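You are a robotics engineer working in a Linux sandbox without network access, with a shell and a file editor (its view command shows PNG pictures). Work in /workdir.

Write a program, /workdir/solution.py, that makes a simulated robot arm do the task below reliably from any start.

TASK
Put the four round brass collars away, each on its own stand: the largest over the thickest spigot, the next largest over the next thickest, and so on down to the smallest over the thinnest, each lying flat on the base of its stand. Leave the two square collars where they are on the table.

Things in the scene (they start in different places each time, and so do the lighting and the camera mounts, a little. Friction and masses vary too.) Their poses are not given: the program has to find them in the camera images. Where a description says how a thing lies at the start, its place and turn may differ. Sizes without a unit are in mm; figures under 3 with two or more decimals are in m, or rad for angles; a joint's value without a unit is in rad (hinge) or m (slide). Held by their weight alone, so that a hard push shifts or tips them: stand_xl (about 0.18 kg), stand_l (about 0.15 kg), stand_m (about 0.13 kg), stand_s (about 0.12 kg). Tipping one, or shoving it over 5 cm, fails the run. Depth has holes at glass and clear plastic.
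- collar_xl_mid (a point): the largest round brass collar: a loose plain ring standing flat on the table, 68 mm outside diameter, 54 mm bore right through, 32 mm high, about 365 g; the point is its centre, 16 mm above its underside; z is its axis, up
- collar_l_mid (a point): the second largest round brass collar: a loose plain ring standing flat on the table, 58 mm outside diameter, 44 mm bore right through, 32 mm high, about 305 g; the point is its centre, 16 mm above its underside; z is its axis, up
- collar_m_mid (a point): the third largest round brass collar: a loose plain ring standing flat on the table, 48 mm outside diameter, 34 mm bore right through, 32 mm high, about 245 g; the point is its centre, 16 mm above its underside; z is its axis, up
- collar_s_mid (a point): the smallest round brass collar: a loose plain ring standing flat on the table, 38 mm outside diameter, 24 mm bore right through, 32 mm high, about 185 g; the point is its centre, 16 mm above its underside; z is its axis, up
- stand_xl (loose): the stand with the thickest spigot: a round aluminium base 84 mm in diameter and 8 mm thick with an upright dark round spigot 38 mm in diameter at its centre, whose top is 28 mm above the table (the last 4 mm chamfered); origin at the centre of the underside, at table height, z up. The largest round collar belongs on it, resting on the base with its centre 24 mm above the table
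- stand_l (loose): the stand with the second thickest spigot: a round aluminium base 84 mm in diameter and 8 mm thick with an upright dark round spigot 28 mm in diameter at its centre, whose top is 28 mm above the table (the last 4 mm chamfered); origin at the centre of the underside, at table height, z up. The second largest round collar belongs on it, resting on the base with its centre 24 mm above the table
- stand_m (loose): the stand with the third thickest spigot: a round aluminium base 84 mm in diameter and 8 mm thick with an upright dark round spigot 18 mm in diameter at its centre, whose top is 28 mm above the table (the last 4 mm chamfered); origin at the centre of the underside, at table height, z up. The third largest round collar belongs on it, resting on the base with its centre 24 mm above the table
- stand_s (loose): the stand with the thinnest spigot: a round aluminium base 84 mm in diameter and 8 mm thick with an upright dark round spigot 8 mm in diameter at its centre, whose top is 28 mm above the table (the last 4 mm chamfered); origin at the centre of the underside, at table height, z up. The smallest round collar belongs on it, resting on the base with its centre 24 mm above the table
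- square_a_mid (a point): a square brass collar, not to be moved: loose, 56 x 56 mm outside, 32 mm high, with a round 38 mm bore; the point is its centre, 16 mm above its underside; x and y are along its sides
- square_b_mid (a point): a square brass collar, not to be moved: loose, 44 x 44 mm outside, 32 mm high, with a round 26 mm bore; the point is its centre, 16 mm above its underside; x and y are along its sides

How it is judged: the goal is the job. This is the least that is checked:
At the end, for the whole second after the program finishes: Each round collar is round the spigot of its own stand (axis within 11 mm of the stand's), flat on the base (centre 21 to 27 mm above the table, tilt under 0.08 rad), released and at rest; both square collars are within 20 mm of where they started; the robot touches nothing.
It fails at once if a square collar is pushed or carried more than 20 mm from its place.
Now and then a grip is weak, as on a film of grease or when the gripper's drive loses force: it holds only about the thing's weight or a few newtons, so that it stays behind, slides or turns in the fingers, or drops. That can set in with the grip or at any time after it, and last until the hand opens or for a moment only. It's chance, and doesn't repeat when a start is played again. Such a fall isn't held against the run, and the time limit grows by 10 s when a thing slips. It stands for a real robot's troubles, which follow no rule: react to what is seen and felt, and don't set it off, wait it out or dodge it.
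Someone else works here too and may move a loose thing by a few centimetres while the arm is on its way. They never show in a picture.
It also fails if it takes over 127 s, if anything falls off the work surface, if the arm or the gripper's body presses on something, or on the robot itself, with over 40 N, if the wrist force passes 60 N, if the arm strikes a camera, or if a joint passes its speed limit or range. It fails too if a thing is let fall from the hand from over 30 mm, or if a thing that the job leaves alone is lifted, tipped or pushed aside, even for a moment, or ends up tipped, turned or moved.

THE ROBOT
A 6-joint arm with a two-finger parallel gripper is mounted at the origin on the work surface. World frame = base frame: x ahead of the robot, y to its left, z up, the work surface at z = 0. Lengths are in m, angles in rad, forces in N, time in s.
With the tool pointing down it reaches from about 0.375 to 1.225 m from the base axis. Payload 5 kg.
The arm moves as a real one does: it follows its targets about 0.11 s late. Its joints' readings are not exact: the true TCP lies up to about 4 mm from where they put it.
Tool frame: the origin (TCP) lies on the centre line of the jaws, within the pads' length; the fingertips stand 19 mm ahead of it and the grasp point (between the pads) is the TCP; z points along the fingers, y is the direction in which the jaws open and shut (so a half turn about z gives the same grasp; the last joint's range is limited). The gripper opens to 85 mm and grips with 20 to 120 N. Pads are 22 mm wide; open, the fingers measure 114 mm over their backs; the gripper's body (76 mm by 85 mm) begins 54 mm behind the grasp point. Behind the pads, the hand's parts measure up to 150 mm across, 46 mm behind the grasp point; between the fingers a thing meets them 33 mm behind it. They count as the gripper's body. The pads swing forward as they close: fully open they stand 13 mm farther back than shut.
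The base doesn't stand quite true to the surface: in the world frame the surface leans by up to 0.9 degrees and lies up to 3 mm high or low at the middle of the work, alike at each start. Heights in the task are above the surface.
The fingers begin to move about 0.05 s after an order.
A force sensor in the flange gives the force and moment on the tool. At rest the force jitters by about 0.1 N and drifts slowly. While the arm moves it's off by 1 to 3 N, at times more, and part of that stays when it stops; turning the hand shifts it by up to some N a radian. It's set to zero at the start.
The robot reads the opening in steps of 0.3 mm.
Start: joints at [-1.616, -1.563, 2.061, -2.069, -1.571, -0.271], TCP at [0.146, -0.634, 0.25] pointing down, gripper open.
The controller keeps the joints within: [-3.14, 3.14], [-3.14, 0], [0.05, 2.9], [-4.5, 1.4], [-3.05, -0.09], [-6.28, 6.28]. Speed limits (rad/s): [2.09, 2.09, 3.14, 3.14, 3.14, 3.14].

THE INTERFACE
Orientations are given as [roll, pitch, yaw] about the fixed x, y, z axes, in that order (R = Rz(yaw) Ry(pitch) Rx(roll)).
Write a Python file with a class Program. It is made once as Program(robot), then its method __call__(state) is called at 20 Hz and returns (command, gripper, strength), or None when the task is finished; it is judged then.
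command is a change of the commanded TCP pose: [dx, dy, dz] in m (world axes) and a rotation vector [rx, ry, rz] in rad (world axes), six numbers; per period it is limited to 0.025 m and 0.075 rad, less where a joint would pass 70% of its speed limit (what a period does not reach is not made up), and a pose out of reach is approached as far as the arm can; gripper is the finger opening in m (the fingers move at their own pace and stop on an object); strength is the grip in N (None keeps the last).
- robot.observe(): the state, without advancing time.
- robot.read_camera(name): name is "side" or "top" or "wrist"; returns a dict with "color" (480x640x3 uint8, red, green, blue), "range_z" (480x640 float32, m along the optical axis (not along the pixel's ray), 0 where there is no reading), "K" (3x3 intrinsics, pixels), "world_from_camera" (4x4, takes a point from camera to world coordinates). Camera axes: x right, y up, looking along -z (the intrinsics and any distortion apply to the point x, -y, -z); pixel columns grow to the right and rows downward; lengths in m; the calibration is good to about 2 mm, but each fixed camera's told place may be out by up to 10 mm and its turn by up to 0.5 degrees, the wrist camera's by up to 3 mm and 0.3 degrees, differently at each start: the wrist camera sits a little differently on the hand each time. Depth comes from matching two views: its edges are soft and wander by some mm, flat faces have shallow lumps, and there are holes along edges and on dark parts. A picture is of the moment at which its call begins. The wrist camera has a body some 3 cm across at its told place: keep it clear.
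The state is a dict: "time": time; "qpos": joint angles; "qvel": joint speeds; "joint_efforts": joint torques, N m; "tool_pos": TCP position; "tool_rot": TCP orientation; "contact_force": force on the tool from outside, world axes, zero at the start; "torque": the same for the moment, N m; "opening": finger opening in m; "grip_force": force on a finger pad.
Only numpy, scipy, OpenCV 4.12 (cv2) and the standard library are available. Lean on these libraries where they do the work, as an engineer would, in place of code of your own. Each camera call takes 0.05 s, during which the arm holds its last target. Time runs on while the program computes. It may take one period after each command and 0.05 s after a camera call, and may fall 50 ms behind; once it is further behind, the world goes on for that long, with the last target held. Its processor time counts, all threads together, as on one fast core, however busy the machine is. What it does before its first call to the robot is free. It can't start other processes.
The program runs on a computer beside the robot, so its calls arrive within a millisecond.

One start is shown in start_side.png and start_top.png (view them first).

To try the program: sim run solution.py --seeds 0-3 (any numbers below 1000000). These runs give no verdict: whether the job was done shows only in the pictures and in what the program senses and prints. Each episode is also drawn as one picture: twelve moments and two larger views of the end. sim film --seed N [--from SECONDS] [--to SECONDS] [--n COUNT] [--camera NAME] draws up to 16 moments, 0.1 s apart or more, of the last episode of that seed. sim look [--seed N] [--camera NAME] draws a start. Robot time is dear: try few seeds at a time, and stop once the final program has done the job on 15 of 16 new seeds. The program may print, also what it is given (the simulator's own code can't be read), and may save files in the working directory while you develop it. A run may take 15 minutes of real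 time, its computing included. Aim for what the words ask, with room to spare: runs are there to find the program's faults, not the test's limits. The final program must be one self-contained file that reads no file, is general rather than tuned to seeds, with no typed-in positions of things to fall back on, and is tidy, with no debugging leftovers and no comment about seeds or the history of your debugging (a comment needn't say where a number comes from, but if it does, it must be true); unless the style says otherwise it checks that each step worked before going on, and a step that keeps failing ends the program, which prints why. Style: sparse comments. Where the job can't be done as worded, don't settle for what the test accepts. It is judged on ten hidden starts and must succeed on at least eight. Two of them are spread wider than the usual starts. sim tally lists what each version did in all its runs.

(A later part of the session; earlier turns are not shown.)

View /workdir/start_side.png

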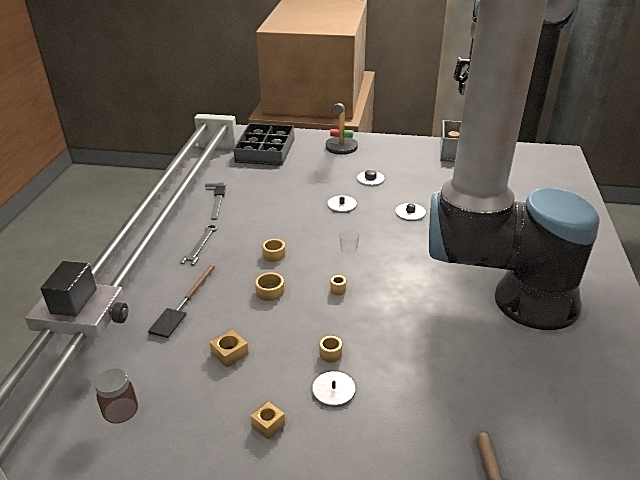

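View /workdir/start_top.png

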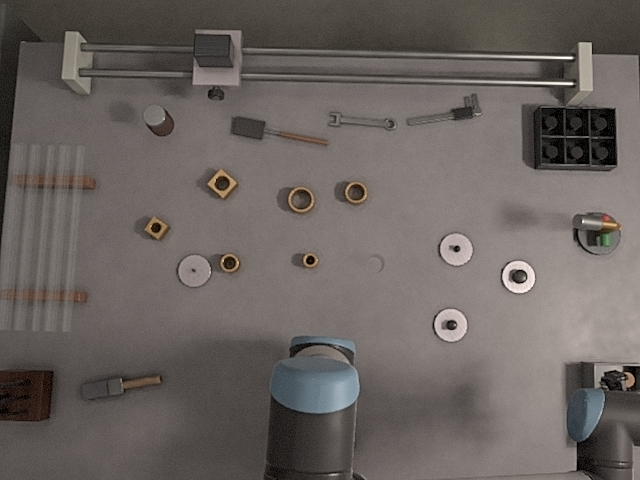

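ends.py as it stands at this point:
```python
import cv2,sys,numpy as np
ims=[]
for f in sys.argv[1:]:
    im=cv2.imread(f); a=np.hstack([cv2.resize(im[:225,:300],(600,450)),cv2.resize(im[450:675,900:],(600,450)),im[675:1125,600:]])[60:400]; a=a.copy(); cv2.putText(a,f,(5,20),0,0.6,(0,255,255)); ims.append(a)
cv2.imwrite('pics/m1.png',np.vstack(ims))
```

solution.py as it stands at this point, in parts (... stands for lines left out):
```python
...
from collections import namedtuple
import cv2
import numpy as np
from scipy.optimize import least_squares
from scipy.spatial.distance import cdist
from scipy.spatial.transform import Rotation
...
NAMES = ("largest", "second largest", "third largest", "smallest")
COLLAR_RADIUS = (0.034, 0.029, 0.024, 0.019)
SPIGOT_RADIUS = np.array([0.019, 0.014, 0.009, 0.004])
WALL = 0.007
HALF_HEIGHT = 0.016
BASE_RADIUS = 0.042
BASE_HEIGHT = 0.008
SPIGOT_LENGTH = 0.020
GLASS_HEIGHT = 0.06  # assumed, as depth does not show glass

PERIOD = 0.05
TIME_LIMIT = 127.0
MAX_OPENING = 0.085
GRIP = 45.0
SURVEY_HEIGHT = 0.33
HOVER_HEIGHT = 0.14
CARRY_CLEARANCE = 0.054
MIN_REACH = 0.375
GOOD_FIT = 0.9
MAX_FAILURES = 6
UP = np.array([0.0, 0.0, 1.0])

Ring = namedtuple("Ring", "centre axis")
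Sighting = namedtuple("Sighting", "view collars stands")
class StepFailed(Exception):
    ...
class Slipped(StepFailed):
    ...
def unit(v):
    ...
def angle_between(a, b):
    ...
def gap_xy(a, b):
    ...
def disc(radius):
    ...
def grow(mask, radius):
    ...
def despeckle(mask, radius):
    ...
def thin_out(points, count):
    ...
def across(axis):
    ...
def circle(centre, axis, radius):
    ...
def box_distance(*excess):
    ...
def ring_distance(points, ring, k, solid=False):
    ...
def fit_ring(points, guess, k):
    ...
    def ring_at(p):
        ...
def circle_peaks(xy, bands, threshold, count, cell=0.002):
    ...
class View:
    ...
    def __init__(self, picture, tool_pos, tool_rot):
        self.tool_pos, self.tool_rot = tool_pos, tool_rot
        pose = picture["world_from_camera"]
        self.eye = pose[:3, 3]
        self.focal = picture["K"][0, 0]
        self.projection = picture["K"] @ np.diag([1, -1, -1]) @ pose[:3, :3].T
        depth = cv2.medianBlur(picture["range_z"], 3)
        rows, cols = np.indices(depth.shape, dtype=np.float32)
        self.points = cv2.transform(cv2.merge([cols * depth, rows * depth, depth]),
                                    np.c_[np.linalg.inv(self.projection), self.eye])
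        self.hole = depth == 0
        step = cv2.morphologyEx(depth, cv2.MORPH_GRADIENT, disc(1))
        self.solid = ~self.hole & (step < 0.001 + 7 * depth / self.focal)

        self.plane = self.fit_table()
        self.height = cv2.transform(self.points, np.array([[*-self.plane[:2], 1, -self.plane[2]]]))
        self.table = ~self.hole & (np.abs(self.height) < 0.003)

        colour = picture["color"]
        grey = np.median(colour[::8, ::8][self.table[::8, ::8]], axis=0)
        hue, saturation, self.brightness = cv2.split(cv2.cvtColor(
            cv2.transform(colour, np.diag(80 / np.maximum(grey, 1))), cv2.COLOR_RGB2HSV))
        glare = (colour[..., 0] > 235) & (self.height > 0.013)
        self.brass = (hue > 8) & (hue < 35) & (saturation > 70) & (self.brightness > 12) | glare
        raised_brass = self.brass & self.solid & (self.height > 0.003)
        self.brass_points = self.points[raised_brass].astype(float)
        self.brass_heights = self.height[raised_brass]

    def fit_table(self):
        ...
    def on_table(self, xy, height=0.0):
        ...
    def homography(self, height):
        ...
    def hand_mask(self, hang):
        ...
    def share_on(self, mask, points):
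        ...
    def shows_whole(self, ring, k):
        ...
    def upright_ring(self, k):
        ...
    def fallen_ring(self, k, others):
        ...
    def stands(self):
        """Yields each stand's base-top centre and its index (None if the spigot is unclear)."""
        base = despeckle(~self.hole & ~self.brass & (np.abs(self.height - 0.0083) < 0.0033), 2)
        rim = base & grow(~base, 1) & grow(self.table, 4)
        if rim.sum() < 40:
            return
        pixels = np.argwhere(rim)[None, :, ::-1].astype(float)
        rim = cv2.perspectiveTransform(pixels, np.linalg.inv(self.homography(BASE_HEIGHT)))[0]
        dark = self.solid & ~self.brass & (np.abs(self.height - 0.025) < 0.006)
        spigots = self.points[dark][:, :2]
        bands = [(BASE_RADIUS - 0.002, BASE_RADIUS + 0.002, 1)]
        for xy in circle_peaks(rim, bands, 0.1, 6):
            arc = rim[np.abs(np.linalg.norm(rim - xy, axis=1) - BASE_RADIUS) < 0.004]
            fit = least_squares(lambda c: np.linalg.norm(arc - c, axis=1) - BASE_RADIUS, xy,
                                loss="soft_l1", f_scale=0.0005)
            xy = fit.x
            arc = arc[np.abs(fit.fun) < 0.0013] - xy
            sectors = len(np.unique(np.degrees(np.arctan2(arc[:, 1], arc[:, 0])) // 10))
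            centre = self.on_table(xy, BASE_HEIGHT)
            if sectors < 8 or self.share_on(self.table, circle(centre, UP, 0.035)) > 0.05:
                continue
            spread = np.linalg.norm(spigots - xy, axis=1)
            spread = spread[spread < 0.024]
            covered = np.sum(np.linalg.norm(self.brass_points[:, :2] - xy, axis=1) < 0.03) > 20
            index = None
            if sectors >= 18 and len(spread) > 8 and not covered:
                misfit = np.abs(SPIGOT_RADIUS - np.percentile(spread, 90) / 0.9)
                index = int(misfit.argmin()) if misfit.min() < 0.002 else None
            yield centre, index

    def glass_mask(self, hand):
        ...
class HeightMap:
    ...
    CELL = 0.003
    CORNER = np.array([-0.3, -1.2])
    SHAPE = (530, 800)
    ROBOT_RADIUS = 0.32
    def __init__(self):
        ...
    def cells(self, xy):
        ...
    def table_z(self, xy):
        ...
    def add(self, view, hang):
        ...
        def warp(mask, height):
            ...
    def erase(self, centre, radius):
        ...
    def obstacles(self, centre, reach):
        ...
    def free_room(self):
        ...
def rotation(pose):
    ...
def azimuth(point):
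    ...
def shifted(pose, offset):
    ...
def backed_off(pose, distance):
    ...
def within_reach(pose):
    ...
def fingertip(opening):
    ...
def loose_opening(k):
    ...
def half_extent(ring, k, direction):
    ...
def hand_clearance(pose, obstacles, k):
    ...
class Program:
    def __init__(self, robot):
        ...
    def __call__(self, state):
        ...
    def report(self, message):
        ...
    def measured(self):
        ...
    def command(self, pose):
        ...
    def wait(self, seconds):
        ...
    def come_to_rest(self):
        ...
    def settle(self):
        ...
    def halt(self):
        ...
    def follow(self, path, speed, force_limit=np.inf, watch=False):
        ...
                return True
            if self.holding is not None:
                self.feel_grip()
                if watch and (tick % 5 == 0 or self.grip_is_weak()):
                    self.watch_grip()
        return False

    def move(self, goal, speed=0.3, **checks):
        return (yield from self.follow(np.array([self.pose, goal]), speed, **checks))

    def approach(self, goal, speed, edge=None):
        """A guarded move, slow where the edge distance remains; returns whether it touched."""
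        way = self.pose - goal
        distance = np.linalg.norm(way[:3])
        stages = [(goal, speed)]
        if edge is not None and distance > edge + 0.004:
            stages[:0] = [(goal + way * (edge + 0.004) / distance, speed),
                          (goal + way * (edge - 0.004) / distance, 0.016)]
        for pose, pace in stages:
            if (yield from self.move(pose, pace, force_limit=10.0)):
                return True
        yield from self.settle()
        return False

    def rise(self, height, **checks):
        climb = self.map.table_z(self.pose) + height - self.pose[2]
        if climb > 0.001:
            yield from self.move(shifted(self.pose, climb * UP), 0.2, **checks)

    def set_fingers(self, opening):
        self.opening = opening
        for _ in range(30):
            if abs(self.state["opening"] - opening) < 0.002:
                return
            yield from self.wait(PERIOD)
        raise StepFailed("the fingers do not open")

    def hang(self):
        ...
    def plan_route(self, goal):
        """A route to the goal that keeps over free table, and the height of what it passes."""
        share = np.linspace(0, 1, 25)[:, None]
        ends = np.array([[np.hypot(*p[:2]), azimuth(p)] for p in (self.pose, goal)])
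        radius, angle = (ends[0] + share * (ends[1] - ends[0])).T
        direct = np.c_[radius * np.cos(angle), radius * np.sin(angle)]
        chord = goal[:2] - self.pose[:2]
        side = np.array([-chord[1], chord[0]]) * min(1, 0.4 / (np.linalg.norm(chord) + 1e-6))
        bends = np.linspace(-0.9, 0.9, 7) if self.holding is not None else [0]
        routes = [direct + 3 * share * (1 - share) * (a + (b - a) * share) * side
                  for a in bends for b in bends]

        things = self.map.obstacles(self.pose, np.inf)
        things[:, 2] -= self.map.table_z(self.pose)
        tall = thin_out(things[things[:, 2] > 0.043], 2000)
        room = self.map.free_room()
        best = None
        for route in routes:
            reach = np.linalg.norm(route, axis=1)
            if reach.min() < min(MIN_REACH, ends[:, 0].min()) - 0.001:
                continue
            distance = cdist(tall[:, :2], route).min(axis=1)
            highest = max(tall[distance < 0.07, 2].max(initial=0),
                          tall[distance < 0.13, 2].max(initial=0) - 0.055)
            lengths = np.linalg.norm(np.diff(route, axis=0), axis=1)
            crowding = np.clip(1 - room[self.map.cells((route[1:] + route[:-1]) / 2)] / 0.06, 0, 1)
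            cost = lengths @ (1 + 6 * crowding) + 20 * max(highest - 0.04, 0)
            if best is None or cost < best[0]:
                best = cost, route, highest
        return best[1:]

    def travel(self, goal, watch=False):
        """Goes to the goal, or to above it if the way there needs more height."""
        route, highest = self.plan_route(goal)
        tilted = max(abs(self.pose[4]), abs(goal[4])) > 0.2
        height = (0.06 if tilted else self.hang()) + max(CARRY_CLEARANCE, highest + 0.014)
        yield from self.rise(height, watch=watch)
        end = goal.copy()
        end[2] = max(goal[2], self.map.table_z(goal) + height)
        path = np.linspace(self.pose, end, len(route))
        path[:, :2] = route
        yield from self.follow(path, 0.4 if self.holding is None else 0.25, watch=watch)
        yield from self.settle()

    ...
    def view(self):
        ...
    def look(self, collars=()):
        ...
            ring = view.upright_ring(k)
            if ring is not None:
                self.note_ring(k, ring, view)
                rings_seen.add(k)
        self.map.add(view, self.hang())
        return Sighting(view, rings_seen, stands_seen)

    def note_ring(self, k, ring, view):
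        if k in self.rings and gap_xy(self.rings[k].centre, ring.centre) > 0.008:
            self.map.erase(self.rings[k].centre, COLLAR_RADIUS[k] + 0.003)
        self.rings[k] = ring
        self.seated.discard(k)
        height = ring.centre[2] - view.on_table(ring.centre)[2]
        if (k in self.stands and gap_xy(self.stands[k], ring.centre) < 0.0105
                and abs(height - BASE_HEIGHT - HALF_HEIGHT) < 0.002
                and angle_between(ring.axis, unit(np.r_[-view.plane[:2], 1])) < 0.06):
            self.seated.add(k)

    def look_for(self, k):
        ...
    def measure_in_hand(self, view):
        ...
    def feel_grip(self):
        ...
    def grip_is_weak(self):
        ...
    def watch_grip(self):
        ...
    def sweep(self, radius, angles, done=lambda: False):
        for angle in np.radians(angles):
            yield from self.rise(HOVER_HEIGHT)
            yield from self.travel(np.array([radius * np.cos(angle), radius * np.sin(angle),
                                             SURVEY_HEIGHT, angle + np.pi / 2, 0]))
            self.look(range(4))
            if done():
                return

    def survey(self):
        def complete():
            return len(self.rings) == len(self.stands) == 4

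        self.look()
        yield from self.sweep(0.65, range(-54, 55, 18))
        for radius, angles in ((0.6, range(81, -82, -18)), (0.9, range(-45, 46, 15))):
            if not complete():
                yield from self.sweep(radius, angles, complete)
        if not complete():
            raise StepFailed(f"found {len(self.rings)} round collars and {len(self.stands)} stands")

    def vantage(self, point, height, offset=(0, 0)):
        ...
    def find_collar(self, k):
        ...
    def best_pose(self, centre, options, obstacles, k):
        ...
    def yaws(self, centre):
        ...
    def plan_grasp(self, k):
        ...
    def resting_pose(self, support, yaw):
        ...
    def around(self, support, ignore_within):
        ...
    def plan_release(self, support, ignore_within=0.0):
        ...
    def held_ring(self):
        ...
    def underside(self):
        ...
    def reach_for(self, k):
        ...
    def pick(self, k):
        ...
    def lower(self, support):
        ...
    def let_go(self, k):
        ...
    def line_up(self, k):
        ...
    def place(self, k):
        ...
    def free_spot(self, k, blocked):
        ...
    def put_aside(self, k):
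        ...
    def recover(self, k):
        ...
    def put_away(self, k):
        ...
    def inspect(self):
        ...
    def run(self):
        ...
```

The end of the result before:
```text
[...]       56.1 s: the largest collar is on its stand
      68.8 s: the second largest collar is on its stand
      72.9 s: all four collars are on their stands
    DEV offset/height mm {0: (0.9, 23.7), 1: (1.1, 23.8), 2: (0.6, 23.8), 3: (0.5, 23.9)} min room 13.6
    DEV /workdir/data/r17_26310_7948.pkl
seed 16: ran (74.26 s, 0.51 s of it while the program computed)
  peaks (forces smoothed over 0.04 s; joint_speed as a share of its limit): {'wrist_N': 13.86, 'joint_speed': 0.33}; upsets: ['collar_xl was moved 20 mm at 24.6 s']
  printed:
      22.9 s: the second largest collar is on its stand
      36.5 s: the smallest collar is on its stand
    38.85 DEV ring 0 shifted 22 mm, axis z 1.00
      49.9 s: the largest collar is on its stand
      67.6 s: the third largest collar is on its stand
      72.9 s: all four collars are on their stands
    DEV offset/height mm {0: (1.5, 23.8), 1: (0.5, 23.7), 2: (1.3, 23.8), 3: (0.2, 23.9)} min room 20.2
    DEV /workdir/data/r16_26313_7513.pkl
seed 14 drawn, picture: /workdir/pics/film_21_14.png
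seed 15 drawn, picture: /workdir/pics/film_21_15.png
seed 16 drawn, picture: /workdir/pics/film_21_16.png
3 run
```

```bash
cd /workdir; cat > t3.py <<'EOF'
import pickle,glob,sys
from solution import *
from multiprocessing import Pool
def mk(d,gain=None):
    d=dict(d); d['range_z']=d['range_z'].astype(np.float32)/20000
    if gain is not None: d['color']=np.clip(d['color']*np.array(gain)+np.random.randn(480,640,3)*3,0,255).astype(np.uint8)
    return View(d,d['st']['tool_pos'],Rotation.from_euler('xyz',d['st']['tool_rot']).as_matrix())
def job(f):
    sh=[d for d in pickle.load(open(f,'rb'))[0] if d['st']['tool_pos'][2]>0.3]
    if len(sh)<7: return ''
    out=f+'\n'
    for gain in (None,(.4,.4,.4),(1.7,1.7,1.7),(1.15,1,.7),(.75,.95,1.2)):
        R={k:[] for k in range(4)};S={k:[] for k in range(4)};V=[mk(d,gain) for d in sh]
        for v in V:
            for k in range(4):
                r=v.upright_ring(k)
                if r: R[k].append(r.centre)
            for c,k in v.stands():
                if k is not None: S[k].append(c)
        sp=max(np.ptp(np.array(x)[:,:2],axis=0).max() for x in [*R.values(),*S.values()] if x)
        out+=f'  {gain} rings {[len(R[k]) for k in R]} stands {[len(S[k]) for k in S]} spread {1000*sp:.0f}'
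        if gain is None:
            out+=' r='+str([round(float(np.hypot(*x[0][:2])),2) for x in [*R.values(),*S.values()]])
            for v in V:
                for k in range(4):
                    r=v.fallen_ring(k,{})
                    if r and gap_xy(r.centre,R[k][0])>0.04: out+=f'\n   FALSE k={k} {r} {[round(gap_xy(r.centre,R[j][0]),3) for j in R]} share {fit_ring(v.brass_points,r,k)[1]:.2f}'
        out+='\n'
    return out
with Pool(4) as p: print(''.join(p.map(job,sorted(glob.glob('data/r*')))))
EOF
OMP_NUM_THREADS=1 OPENBLAS_NUM_THREADS=1 python3 t3.py
```

```text
data/r11_22610_6967.pkl
  None rings [2, 2, 2, 3] stands [3, 3, 3, 3] spread 3 r=[0.46, 0.64, 0.53, 0.56, 0.56, 0.43, 0.56, 0.56]
  (0.4, 0.4, 0.4) rings [2, 2, 2, 3] stands [0, 0, 0, 3] spread 3
  (1.7, 1.7, 1.7) rings [2, 2, 2, 3] stands [3, 2, 3, 3] spread 3
  (1.15, 1, 0.7) rings [2, 2, 2, 3] stands [1, 2, 3, 3] spread 3
  (0.75, 0.95, 1.2) rings [2, 2, 2, 3] stands [3, 3, 3, 3] spread 3
data/r12_24573_9833.pkl
  None rings [2, 3, 2, 3] stands [3, 1, 2, 2] spread 2 r=[0.44, 0.64, 0.52, 0.6, 0.61, 0.69, 0.58, 0.62]
  (0.4, 0.4, 0.4) rings [2, 3, 2, 3] stands [0, 0, 0, 1] spread 2
  (1.7, 1.7, 1.7) rings [2, 3, 2, 3] stands [3, 1, 1, 2] spread 2
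  (1.15, 1, 0.7) rings [2, 3, 2, 3] stands [2, 1, 1, 1] spread 2
  (0.75, 0.95, 1.2) rings [2, 3, 2, 3] stands [3, 1, 1, 1] spread 2
data/r15_26311_5270.pkl
  None rings [2, 1, 2, 3] stands [3, 3, 2, 2] spread 5 r=[0.5, 0.48, 0.64, 0.44, 0.56, 0.56, 0.68, 0.67]
  (0.4, 0.4, 0.4) rings [2, 1, 2, 3] stands [0, 0, 1, 1] spread 3
  (1.7, 1.7, 1.7) rings [2, 1, 2, 3] stands [3, 3, 1, 1] spread 5
  (1.15, 1, 0.7) rings [2, 1, 2, 3] stands [3, 3, 1, 1] spread 5
  (0.75, 0.95, 1.2) rings [2, 1, 2, 3] stands [3, 3, 1, 1] spread 5
data/r16_26313_7513.pkl
  None rings [3, 2, 3, 3] stands [2, 3, 2, 3] spread 4 r=[0.56, 0.49, 0.68, 0.68, 0.65, 0.43, 0.71, 0.59]
  (0.4, 0.4, 0.4) rings [2, 2, 2, 3] stands [1, 0, 2, 3] spread 4
  (1.7, 1.7, 1.7) rings [3, 2, 3, 3] stands [1, 3, 2, 3] spread 4
  (1.15, 1, 0.7) rings [3, 2, 3, 3] stands [2, 1, 2, 3] spread 4
  (0.75, 0.95, 1.2) rings [3, 2, 3, 3] stands [2, 3, 2, 3] spread 4
data/r2_9135_172.pkl
  None rings [2, 2, 2, 2] stands [3, 3, 3, 2] spread 3 r=[0.45, 0.53, 0.53, 0.64, 0.43, 0.71, 0.67, 0.59]
  (0.4, 0.4, 0.4) rings [2, 2, 2, 2] stands [0, 2, 3, 2] spread 2
  (1.7, 1.7, 1.7) rings [2, 2, 2, 2] stands [2, 3, 3, 2] spread 2
  (1.15, 1, 0.7) rings [2, 2, 2, 2] stands [3, 3, 3, 2] spread 3
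  (0.75, 0.95, 1.2) rings [2, 2, 2, 2] stands [3, 3, 3, 2] spread 3
data/r3_9134_2551.pkl
  None rings [3, 3, 2, 2] stands [2, 3, 3, 2] spread 3 r=[0.58, 0.64, 0.45, 0.68, 0.5, 0.59, 0.6, 0.47]
  (0.4, 0.4, 0.4) rings [3, 3, 2, 2] stands [0, 0, 2, 2] spread 3
  (1.7, 1.7, 1.7) rings [3, 3, 2, 2] stands [2, 2, 3, 2] spread 3
  (1.15, 1, 0.7) rings [3, 3, 2, 2] stands [1, 1, 3, 2] spread 3
  (0.75, 0.95, 1.2) rings [3, 3, 2, 2] stands [2, 2, 3, 2] spread 3
data/r7_6276_8920.pkl
  None rings [2, 2, 3, 2] stands [3, 3, 3, 3] spread 4 r=[0.55, 0.46, 0.66, 0.44, 0.63, 0.56, 0.43, 0.62]
  (0.4, 0.4, 0.4) rings [2, 1, 3, 2] stands [1, 0, 0, 3] spread 3
  (1.7, 1.7, 1.7) rings [2, 2, 3, 2] stands [2, 3, 2, 3] spread 4
  (1.15, 1, 0.7) rings [2, 2, 3, 2] stands [2, 1, 2, 3] spread 3
  (0.75, 0.95, 1.2) rings [2, 2, 3, 2] stands [2, 3, 3, 3] spread 4
data/r9_6277_8412.pkl
  None rings [3, 2, 2, 2] stands [2, 3, 3, 1] spread 4 r=[0.66, 0.54, 0.48, 0.65, 0.48, 0.44, 0.61, 0.68]
  (0.4, 0.4, 0.4) rings [3, 2, 2, 2] stands [0, 1, 2, 1] spread 4
  (1.7, 1.7, 1.7) rings [3, 2, 2, 2] stands [1, 2, 3, 1] spread 5
  (1.15, 1, 0.7) rings [3, 2, 2, 2] stands [0, 1, 3, 1] spread 4
  (0.75, 0.95, 1.2) rings [3, 2, 2, 2] stands [2, 3, 3, 1] spread 5
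```

```bash
cd /workdir; python3 - <<'EOF'
s=open('solution.py').read()
def rep(a,b):
    global s
    assert s.count(a)==1,(s.count(a),a)
    s=s.replace(a,b)
rep('''        colour = picture["color"]
''','''        colour = cv2.blur(picture["color"], (3, 3))
''')
rep('''        dark = self.solid & ~self.brass & (np.abs(self.height - 0.025) < 0.006)
        spigots = self.points[dark][:, :2]
''','''        spigots = self.points[self.solid & (np.abs(self.height - 0.025) < 0.006)][:, :2]
        covers = self.points[self.solid & (np.abs(self.height - 0.052) < 0.019)][:, :2]
''')
rep("np.sum(np.linalg.norm(self.brass_points[:, :2] - xy, axis=1) < 0.03) > 20","np.sum(np.linalg.norm(covers - xy, axis=1) < 0.036) > 20")
rep("range(-54, 55, 18)","range(-56, 57, 14)")
rep('''    def rise(self, height, **checks):''','''    def rise(self, height, watch=False):''')
rep("climb * UP), 0.2, **checks)","climb * UP), 0.2, watch=watch)")
rep("def move(self, goal, speed=0.3, **checks):","def move(self, goal, speed, **checks):")
rep('''            yield from self.rise(HOVER_HEIGHT)
''','')
rep("HOVER_HEIGHT = 0.14\n","HOVER_DISTANCE = 0.115\n")
s=s.replace(", 0.115)",", HOVER_DISTANCE)")
rep('''        if abs(grasp[3] - self.pose[3]) > 0.3 or gap_xy(backed_off(grasp, HOVER_DISTANCE), self.pose) > 0.02:
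''','''        hover = backed_off(grasp, HOVER_DISTANCE)
        if abs(hover[3] - self.pose[3]) > 0.3 or gap_xy(hover, self.pose) > 0.02:
''')
rep("yield from self.move(backed_off(grasp, HOVER_DISTANCE), 0.2)","yield from self.move(hover, 0.2)")
rep('''        """A guarded move, slow where the edge distance remains; returns whether it touched."""''','''        """A guarded move that creeps past a point `edge` short of the goal; True if it touched."""''')
open('solution.py','w').write(s)
EOF
awk 'length>100{print FILENAME": "FNR": "length}' solution.py; sed -i 's/r=v.fallen_ring(k,{})/r=None/' t3.py; OMP_NUM_THREADS=1 OPENBLAS_NUM_THREADS=1 python3 t3.py; cat > t4.py <<'EOF'
import pickle,glob
from solution import *
bad=n=0
for f in sorted(glob.glob('data/r*')):
    seen=[]
    for d in pickle.load(open(f,'rb'))[0]:
        d['range_z']=d['range_z'].astype(np.float32)/20000
        v=View(d,d['st']['tool_pos'],Rotation.from_euler('xyz',d['st']['tool_rot']).as_matrix())
        for c,k in v.stands():
            if k is not None:
                n+=1
                if any((gap_xy(c,c2)<0.03)!=(k==k2) for c2,k2 in seen): bad+=1; print(f,d['st']['time'],c,k)
                else: seen.append((c,k))
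print('stand readings',n,'inconsistent',bad)
EOF
OMP_NUM_THREADS=1 python3 t4.py
```

```text
data/r11_22610_6967.pkl
  None rings [2, 2, 2, 3] stands [3, 3, 3, 3] spread 3 r=[0.46, 0.64, 0.53, 0.56, 0.56, 0.43, 0.56, 0.56]
  (0.4, 0.4, 0.4) rings [2, 2, 2, 3] stands [3, 3, 3, 3] spread 3
  (1.7, 1.7, 1.7) rings [2, 2, 2, 3] stands [3, 3, 3, 3] spread 3
  (1.15, 1, 0.7) rings [2, 2, 2, 3] stands [3, 3, 3, 3] spread 3
  (0.75, 0.95, 1.2) rings [2, 2, 2, 3] stands [3, 3, 3, 3] spread 3
data/r12_24573_9833.pkl
  None rings [2, 3, 2, 3] stands [3, 1, 2, 2] spread 2 r=[0.44, 0.64, 0.52, 0.6, 0.61, 0.69, 0.58, 0.62]
  (0.4, 0.4, 0.4) rings [2, 3, 2, 3] stands [3, 1, 2, 2] spread 2
  (1.7, 1.7, 1.7) rings [2, 3, 2, 3] stands [3, 1, 2, 2] spread 2
  (1.15, 1, 0.7) rings [2, 3, 2, 3] stands [3, 1, 2, 2] spread 2
  (0.75, 0.95, 1.2) rings [2, 3, 2, 3] stands [3, 1, 2, 2] spread 2
data/r15_26311_5270.pkl
  None rings [2, 1, 2, 3] stands [3, 3, 2, 2] spread 5 r=[0.5, 0.48, 0.64, 0.44, 0.56, 0.56, 0.68, 0.67]
  (0.4, 0.4, 0.4) rings [2, 1, 2, 3] stands [3, 3, 2, 2] spread 5
  (1.7, 1.7, 1.7) rings [2, 1, 2, 3] stands [3, 3, 2, 2] spread 5
  (1.15, 1, 0.7) rings [2, 1, 2, 3] stands [3, 3, 2, 2] spread 5
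  (0.75, 0.95, 1.2) rings [2, 1, 2, 3] stands [3, 3, 2, 2] spread 5
data/r16_26313_7513.pkl
  None rings [3, 2, 3, 3] stands [2, 3, 2, 3] spread 4 r=[0.56, 0.49, 0.68, 0.68, 0.65, 0.43, 0.71, 0.59]
  (0.4, 0.4, 0.4) rings [3, 2, 3, 3] stands [2, 3, 2, 3] spread 4
  (1.7, 1.7, 1.7) rings [3, 2, 3, 3] stands [2, 3, 2, 3] spread 4
  (1.15, 1, 0.7) rings [3, 2, 3, 3] stands [2, 3, 2, 3] spread 4
  (0.75, 0.95, 1.2) rings [3, 2, 3, 3] stands [2, 3, 2, 3] spread 4
data/r2_9135_172.pkl
  None rings [2, 2, 2, 2] stands [3, 3, 3, 3] spread 3 r=[0.45, 0.53, 0.53, 0.64, 0.43, 0.71, 0.67, 0.59]
  (0.4, 0.4, 0.4) rings [2, 2, 2, 2] stands [3, 3, 3, 3] spread 3
  (1.7, 1.7, 1.7) rings [2, 2, 2, 2] stands [3, 3, 3, 3] spread 3
  (1.15, 1, 0.7) rings [2, 2, 2, 2] stands [3, 3, 3, 3] spread 3
  (0.75, 0.95, 1.2) rings [2, 2, 2, 2] stands [3, 3, 3, 3] spread 3
data/r3_9134_2551.pkl
  None rings [3, 3, 2, 2] stands [2, 3, 3, 2] spread 3 r=[0.58, 0.64, 0.45, 0.68, 0.5, 0.59, 0.6, 0.47]
  (0.4, 0.4, 0.4) rings [3, 3, 2, 2] stands [2, 3, 3, 2] spread 3
  (1.7, 1.7, 1.7) rings [3, 3, 2, 2] stands [2, 3, 3, 2] spread 3
  (1.15, 1, 0.7) rings [3, 3, 2, 2] stands [2, 3, 3, 2] spread 3
  (0.75, 0.95, 1.2) rings [3, 3, 2, 2] stands [2, 3, 3, 2] spread 3
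data/r7_6276_8920.pkl
  None rings [2, 2, 3, 2] stands [3, 3, 3, 3] spread 4 r=[0.55, 0.46, 0.66, 0.44, 0.63, 0.56, 0.43, 0.62]
  (0.4, 0.4, 0.4) rings [2, 2, 3, 2] stands [3, 3, 3, 3] spread 4
  (1.7, 1.7, 1.7) rings [2, 2, 3, 2] stands [3, 3, 3, 3] spread 4
  (1.15, 1, 0.7) rings [2, 2, 3, 2] stands [3, 3, 3, 3] spread 4
  (0.75, 0.95, 1.2) rings [2, 2, 3, 2] stands [3, 3, 3, 3] spread 4
data/r9_6277_8412.pkl
  None rings [3, 2, 2, 2] stands [2, 3, 3, 1] spread 4 r=[0.66, 0.54, 0.48, 0.65, 0.48, 0.44, 0.61, 0.68]
  (0.4, 0.4, 0.4) rings [3, 2, 2, 2] stands [2, 3, 3, 1] spread 4
  (1.7, 1.7, 1.7) rings [3, 2, 2, 2] stands [2, 3, 3, 1] spread 4
  (1.15, 1, 0.7) rings [3, 2, 2, 2] stands [2, 3, 3, 1] spread 4
  (0.75, 0.95, 1.2) rings [3, 2, 2, 2] stands [2, 3, 3, 1] spread 4

stand readings 183 inconsistent 0
```

```bash
cd /workdir; python3 -m pyflakes solution.py 2>&1 | head; md5sum solution.py; sim run solution.py --seeds 100-103; sim run solution.py --seeds 104-107
```

```text
b8a82cfe2f13b87e09cb72d65ff15372  solution.py
seed 100: ran (75.88 s, 0.47 s of it while the program computed)
  peaks (forces smoothed over 0.04 s; joint_speed as a share of its limit): {'wrist_N': 17.09, 'joint_speed': 0.35}
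  printed:
      27.5 s: the second largest collar is on its stand
      38.6 s: the smallest collar is on its stand
      54.0 s: the third largest collar is on its stand
      67.5 s: the largest collar is on its stand
      74.5 s: all four collars are on their stands
seed 101: ran (94.22 s, 0.88 s of it while the program computed)
  peaks (forces smoothed over 0.04 s; joint_speed as a share of its limit): {'wrist_N': 14.91, 'joint_speed': 0.33}
  printed:
      17.0 s: trouble with the smallest collar: the grip has gone weak
      33.2 s: the smallest collar is on its stand
      38.9 s: trouble with the second largest collar: it is slipping in the fingers
      53.6 s: the second largest collar is on its stand
      68.7 s: the third largest collar is on its stand
      83.9 s: the largest collar is on its stand
      92.9 s: all four collars are on their stands
seed 102: ran (80.56 s, 0.41 s of it while the program computed)
  peaks (forces smoothed over 0.04 s; joint_speed as a share of its limit): {'wrist_N': 13.99, 'joint_speed': 0.35}; upsets: ['collar_xl was moved 26 mm at 12.2 s']
  printed:
      29.4 s: the largest collar is on its stand
      42.8 s: the third largest collar is on its stand
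      58.1 s: the smallest collar is on its stand
      73.7 s: the second largest collar is on its stand
      79.2 s: all four collars are on their stands
seed 103: ran (75.66 s, 0.46 s of it while the program computed)
  peaks (forces smoothed over 0.04 s; joint_speed as a share of its limit): {'wrist_N': 12.67, 'joint_speed': 0.34}; upsets: ['collar_xl was moved 18 mm at 12.1 s']
  printed:
      27.5 s: the largest collar is on its stand
      42.6 s: the second largest collar is on its stand
      54.5 s: the smallest collar is on its stand
      68.5 s: the third largest collar is on its stand
      74.3 s: all four collars are on their stands
seed 100 drawn, picture: /workdir/pics/film_25_100.png
seed 101 drawn, picture: /workdir/pics/film_25_101.png
seed 102 drawn, picture: /workdir/pics/film_25_102.png
seed 103 drawn, picture: /workdir/pics/film_25_103.png
4 run
seed 104: ran (72.16 s, 0.06 s of it while the program computed)
  peaks (forces smoothed over 0.04 s; joint_speed as a share of its limit): {'wrist_N': 16.71, 'joint_speed': 0.35}
  printed:
      25.7 s: the third largest collar is on its stand
      37.6 s: the smallest collar is on its stand
      51.4 s: the largest collar is on its stand
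      68.1 s: the second largest collar is on its stand
      70.8 s: all four collars are on their stands
seed 105: ran (72.95 s, 0.05 s of it while the program computed)
  peaks (forces smoothed over 0.04 s; joint_speed as a share of its limit): {'wrist_N': 18.97, 'joint_speed': 0.46}; upsets: ['collar_xl was moved 29 mm at 19.9 s']
  printed:
      27.8 s: the second largest collar is on its stand
      39.9 s: the smallest collar is on its stand
      53.8 s: the third largest collar is on its stand
      67.6 s: the largest collar is on its stand
      71.6 s: all four collars are on their stands
seed 106: ran (79.95 s, 0.85 s of it while the program computed)
  peaks (forces smoothed over 0.04 s; joint_speed as a share of its limit): {'wrist_N': 10.34, 'joint_speed': 0.37}
  printed:
      23.7 s: the largest collar is on its stand
      45.2 s: the third largest collar is on its stand
      59.6 s: the smallest collar is on its stand
      72.5 s: the second largest collar is on its stand
      78.6 s: all four collars are on their stands
seed 107: ran (87.38 s, 0.12 s of it while the program computed)
  peaks (forces smoothed over 0.04 s; joint_speed as a share of its limit): {'wrist_N': 12.75, 'joint_speed': 0.44}
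  printed:
      27.5 s: the smallest collar is on its stand
      45.4 s: the largest collar is on its stand
      50.6 s: trouble with the third largest collar: the grip has gone weak
      64.3 s: the third largest collar is on its stand
      81.5 s: the second largest collar is on its stand
      86.0 s: all four collars are on their stands
seed 104 drawn, picture: /workdir/pics/film_29_104.png
seed 105 drawn, picture: /workdir/pics/film_29_105.png
seed 106 drawn, picture: /workdir/pics/film_29_106.png
seed 107 drawn, picture: /workdir/pics/film_29_107.png
4 run
```

```bash
cd /workdir; python3 ends.py pics/film_25_10{0,1,2,3}.png; cp pics/m1.png pics/m2.png; python3 ends.py pics/film_29_10{4,5,6,7}.png; sim film --seed 106 --from 24 --to 45 --n 16 --camera wrist
```

View /workdir/pics/m2.png

View /workdir/pics/m1.png

```text
picture: /workdir/pics/part_2_106.png
```

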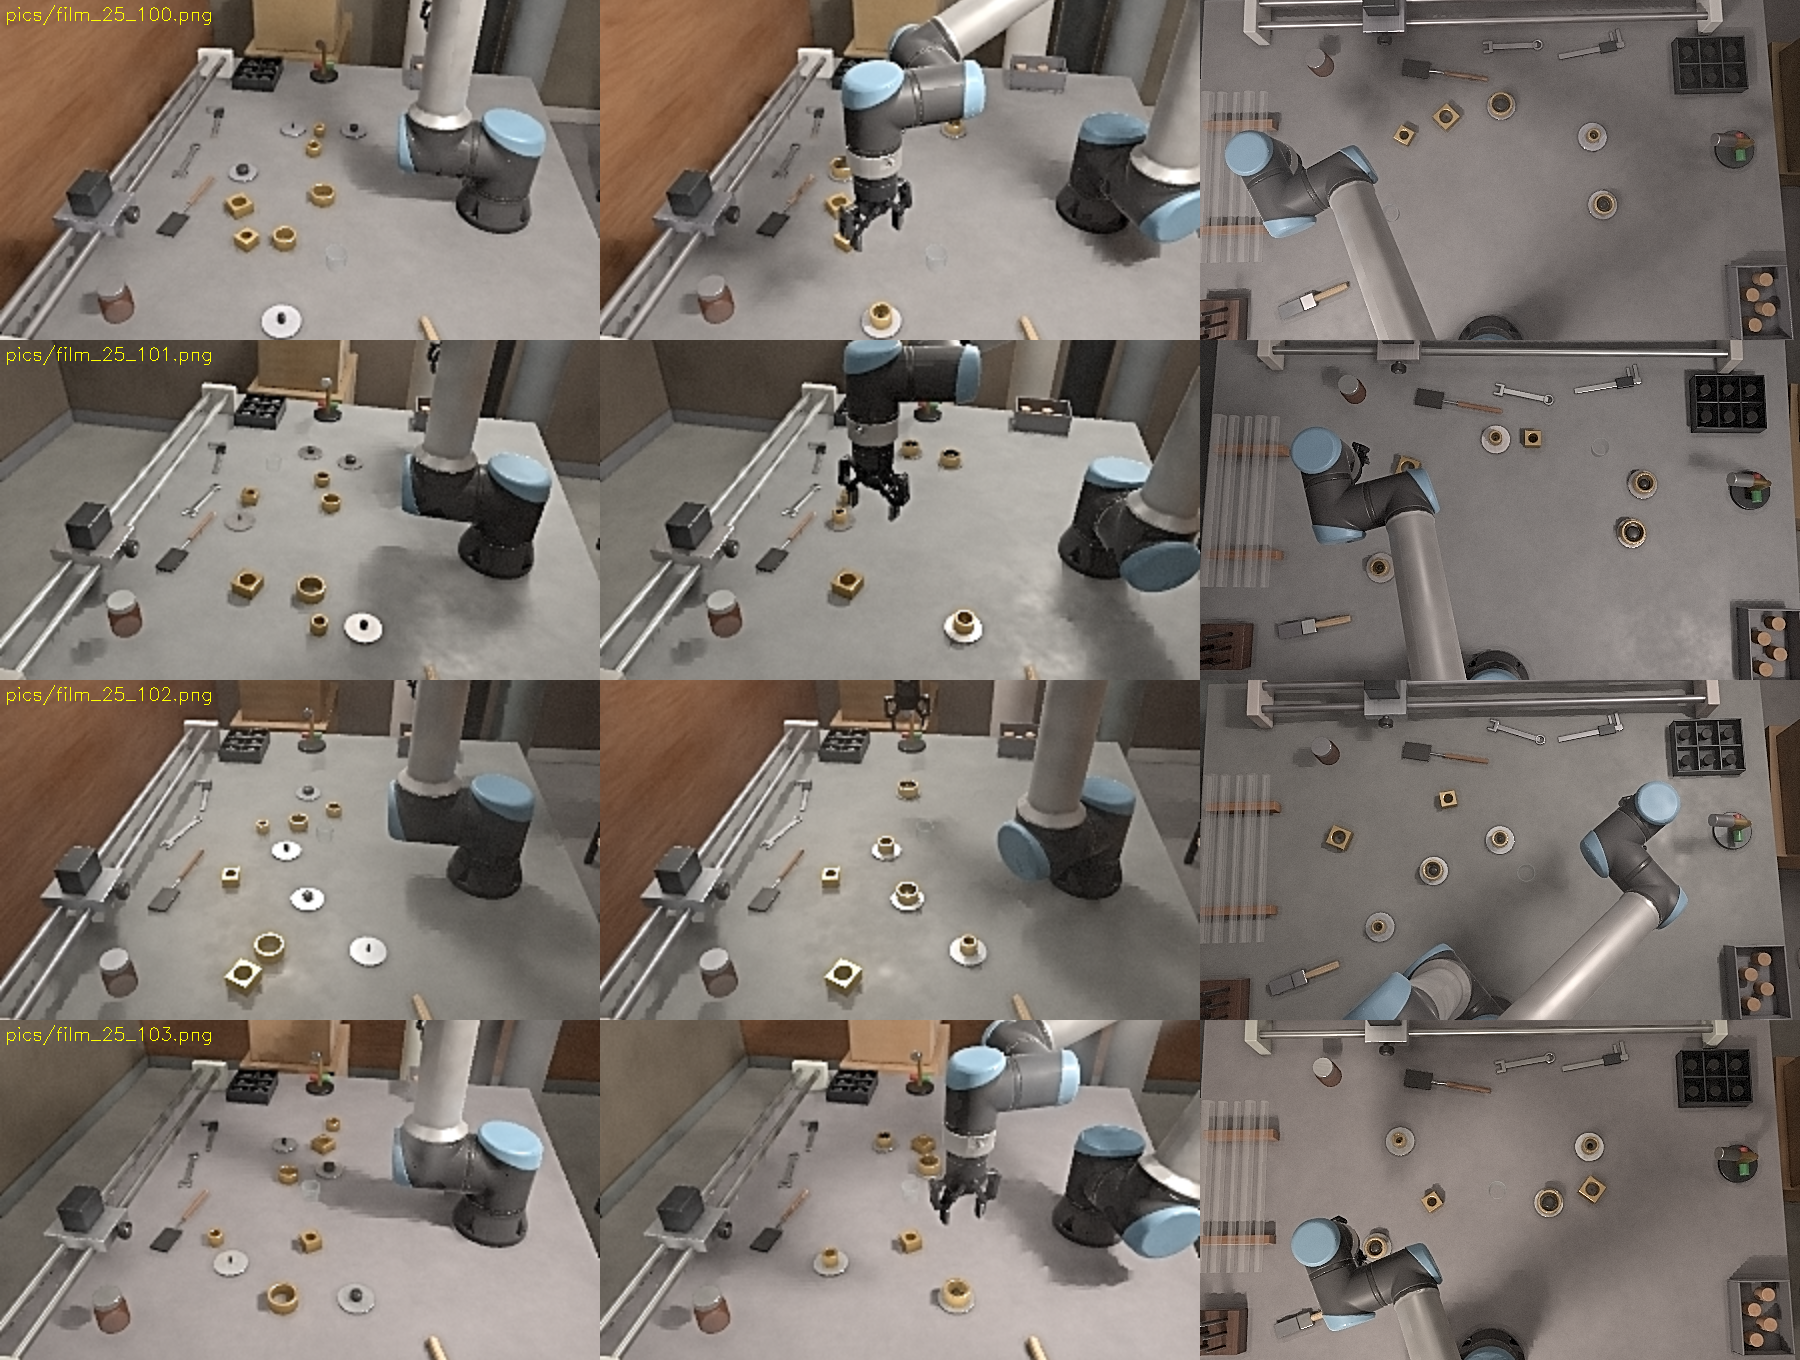

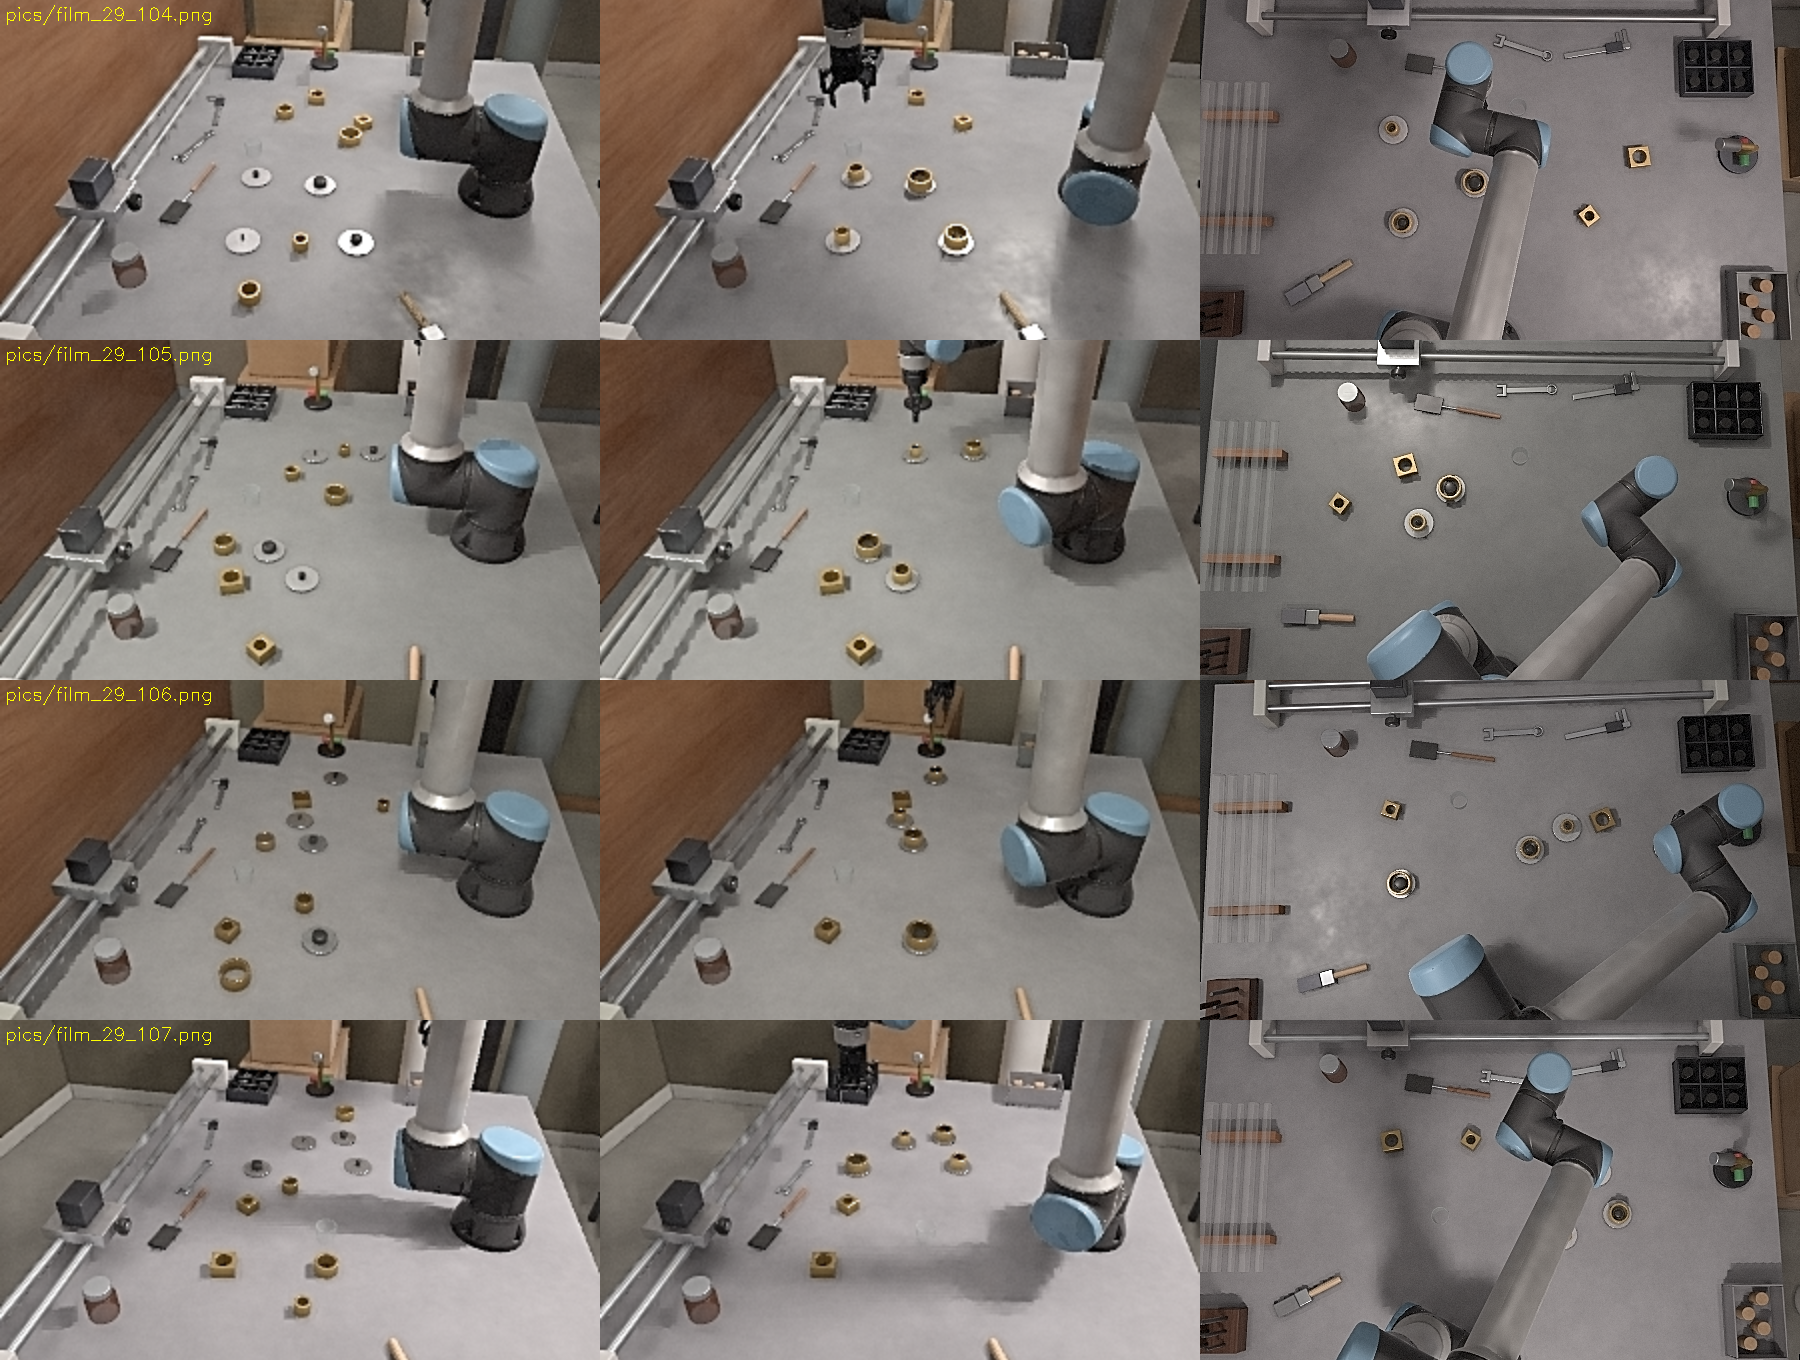

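```bash
cd /workdir; sim look --seed 102 --camera top; python3 - <<'EOF'
import cv2,glob,os,numpy as np
a=cv2.imread(max(glob.glob('pics/look_*'),key=os.path.getmtime)); a=cv2.resize(a,(600,450),interpolation=cv2.INTER_AREA)
b=cv2.imread('pics/film_25_102.png')[675:1125,600:]
f=lambda im:cv2.resize(cv2.convertScaleAbs(im[170:290,270:390],alpha=3,beta=-180),None,fx=5,fy=5,interpolation=cv2.INTER_CUBIC)
cv2.imwrite('pics/m.png',np.hstack([f(a),f(b)]))
EOF
```

View /workdir/pics/m.png

View /workdir/pics/part_2_106.png

```text
picture: /workdir/pics/look_14.png
```

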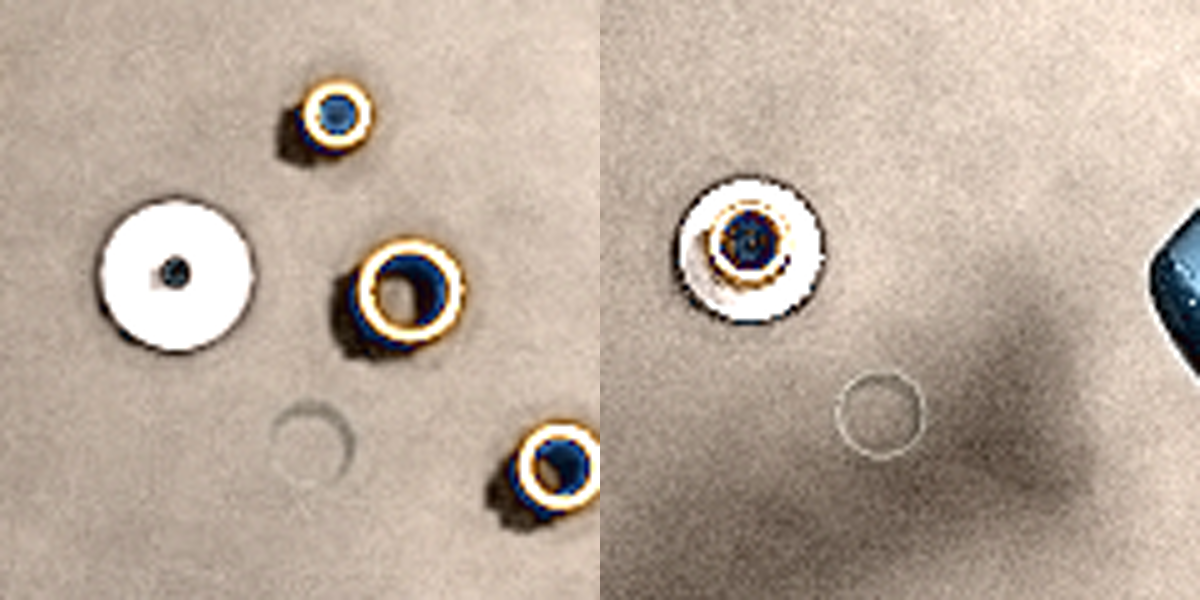

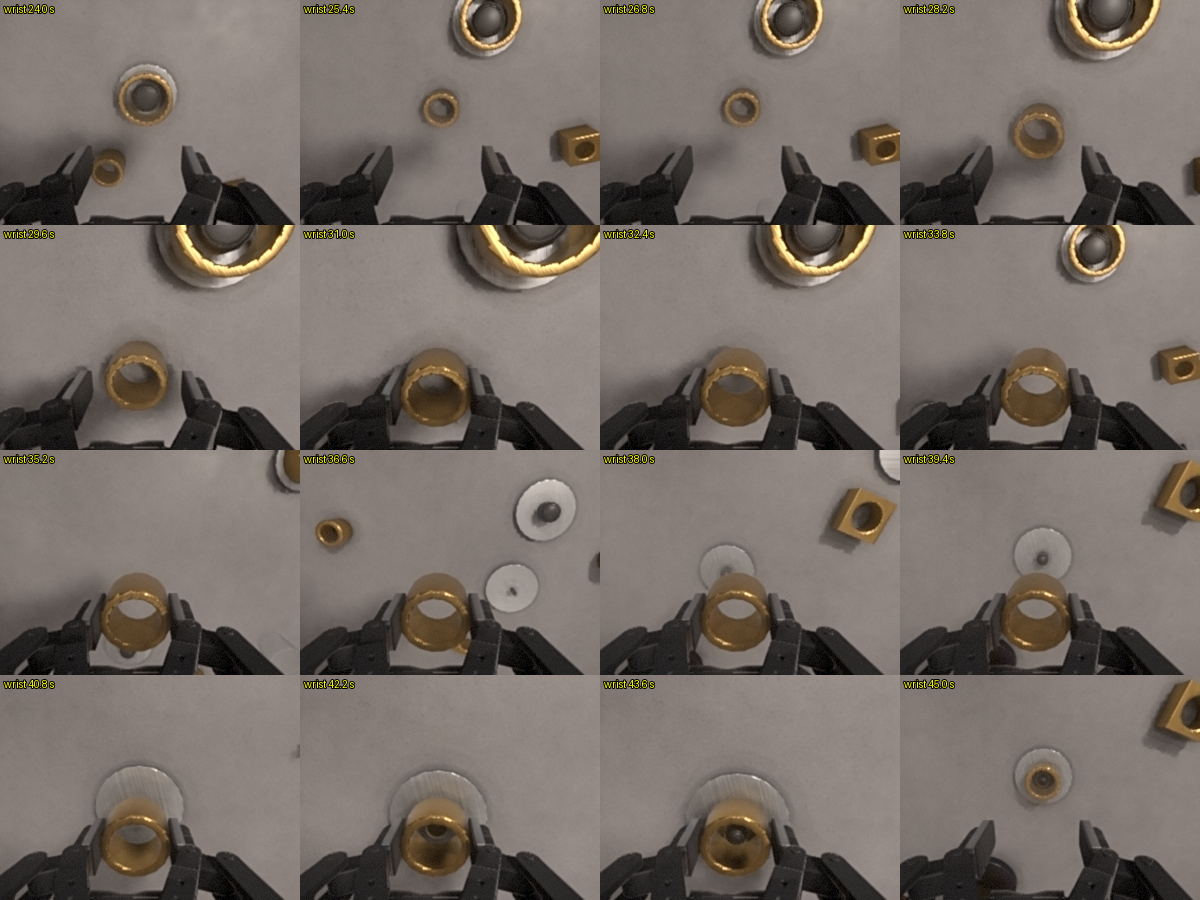

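```bash
cd /workdir; python3 - <<'EOF'
s=open('solution.py').read()
def rep(a,b):
    global s
    assert s.count(a)==1,(s.count(a),a)
    s=s.replace(a,b)
rep('''"""A route to the goal that keeps over free table, and the height of what it passes."""''','''"""A route to the goal that keeps over free table, and the height needed along it."""''')
rep('''            distance = cdist(tall[:, :2], route).min(axis=1)
            highest = max(tall[distance < 0.07, 2].max(initial=0),
                          tall[distance < 0.13, 2].max(initial=0) - 0.055)
''','''            # The hand widens upwards: fingers, then links, then camera.
            distance = cdist(tall[:, :2], route)
            hand = np.select([distance < 0.07, distance < 0.095, distance < 0.125],
                             [0, 0.055, 0.11], np.inf)
            needed = (tall[:, 2:] + 0.014 - hand).max(axis=0, initial=CARRY_CLEARANCE)
''')
rep('''20 * max(highest - 0.04, 0)
            if best is None or cost < best[0]:
                best = cost, route, highest
        return best[1:]
''','''20 * (needed.max() - CARRY_CLEARANCE)
            if best is None or cost < best[0]:
                best = cost, route, needed
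        _, route, needed = best
        # Ramps start early enough for the lagging arm to be up in time.
        fall_off = 0.7 * np.maximum(cdist(route, route) - 0.05, 0)
        return route, (needed - fall_off).max(axis=1)
''')
rep('''        route, highest = self.plan_route(goal)
        tilted = max(abs(self.pose[4]), abs(goal[4])) > 0.2
        height = (0.06 if tilted else self.hang()) + max(CARRY_CLEARANCE, highest + 0.014)
        yield from self.rise(height, watch=watch)
        end = goal.copy()
        end[2] = max(goal[2], self.map.table_z(goal) + height)
        path = np.linspace(self.pose, end, len(route))
        path[:, :2] = route
''','''        route, heights = self.plan_route(goal)
        tilted = max(abs(self.pose[4]), abs(goal[4])) > 0.2
        floor = (np.linspace(self.map.table_z(self.pose), self.map.table_z(goal), len(route))
                 + heights + (0.06 if tilted else self.hang()))
        if self.pose[2] < floor[0]:
            yield from self.move(shifted(self.pose, (floor[0] - self.pose[2]) * UP), 0.2, watch=watch)
        path = np.linspace(self.pose, goal, len(route))
        path[:, :2] = route
        path[:, 2] = np.maximum(path[:, 2], floor)
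''')
a=s.index("    def rise("); b=s.index("    def set_fingers")
s=s[:a]+s[b:]
rep('''        if self.pose[2] < floor[0]:
            yield from self.move(shifted(self.pose, (floor[0] - self.pose[2]) * UP), 0.2, watch=watch)
''','''        climb = floor[0] - self.pose[2]
        if climb > 0:
            yield from self.move(shifted(self.pose, climb * UP), 0.2, watch=watch)
''')
rep("tall = thin_out(things[things[:, 2] > 0.043], 2000)","""nearby = cdist(things[:, :2], direct).min(axis=1) < 0.125 + 0.7 * np.linalg.norm(side)
        tall = thin_out(things[nearby & (things[:, 2] > 0.043)], 1500)""")
open('solution.py','w').write(s)
t=open('devtail.py').read()
t=t.replace("    def note_ring","""    def look_for(s,k):
        t=s.state['time']; n=len(s.tap.shots); ok=super().look_for(k)
        d=s.tap.shots[n]; dt=s.robot.observe()['time']-d['st']['time']
        if not ok or dt>0.2: print(f'{t:.2f} DEV look_for {k} {ok} took {dt:.2f}'); s.marks.append(t)
        return ok
    def note_ring""",1)
open('devtail.py','w').write(t)
EOF
grep -n "rise(" solution.py; cat solution.py devtail.py > dev.py; sim run dev.py --seeds 106
```

```text
seed 106: ran (79.7 s, 1.3 s of it while the program computed)
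  peaks (forces smoothed over 0.04 s; joint_speed as a share of its limit): {'wrist_N': 10.15, 'joint_speed': 0.37}
  printed:
      23.6 s: the largest collar is on its stand
    24.60 DEV look_for 2 False took 0.26
    42.05 DEV look_for 2 False took 0.23
      43.2 s: the third largest collar is on its stand
    44.67 DEV look_for 3 False took 0.23
    46.00 DEV look_for 3 True took 0.34
    58.04 DEV look_for 3 False took 0.20
      59.2 s: the smallest collar is on its stand
    71.04 DEV look_for 1 False took 0.21
      72.2 s: the second largest collar is on its stand
      78.3 s: all four collars are on their stands
    DEV offset/height mm {0: (1.5, 23.6), 1: (0.9, 23.6), 2: (0.8, 23.5), 3: (1.4, 23.7)} min room 35.3
    DEV /workdir/data/r18_21058_1850.pkl
seed 106 drawn, picture: /workdir/pics/film_30_106.png
1 run
```

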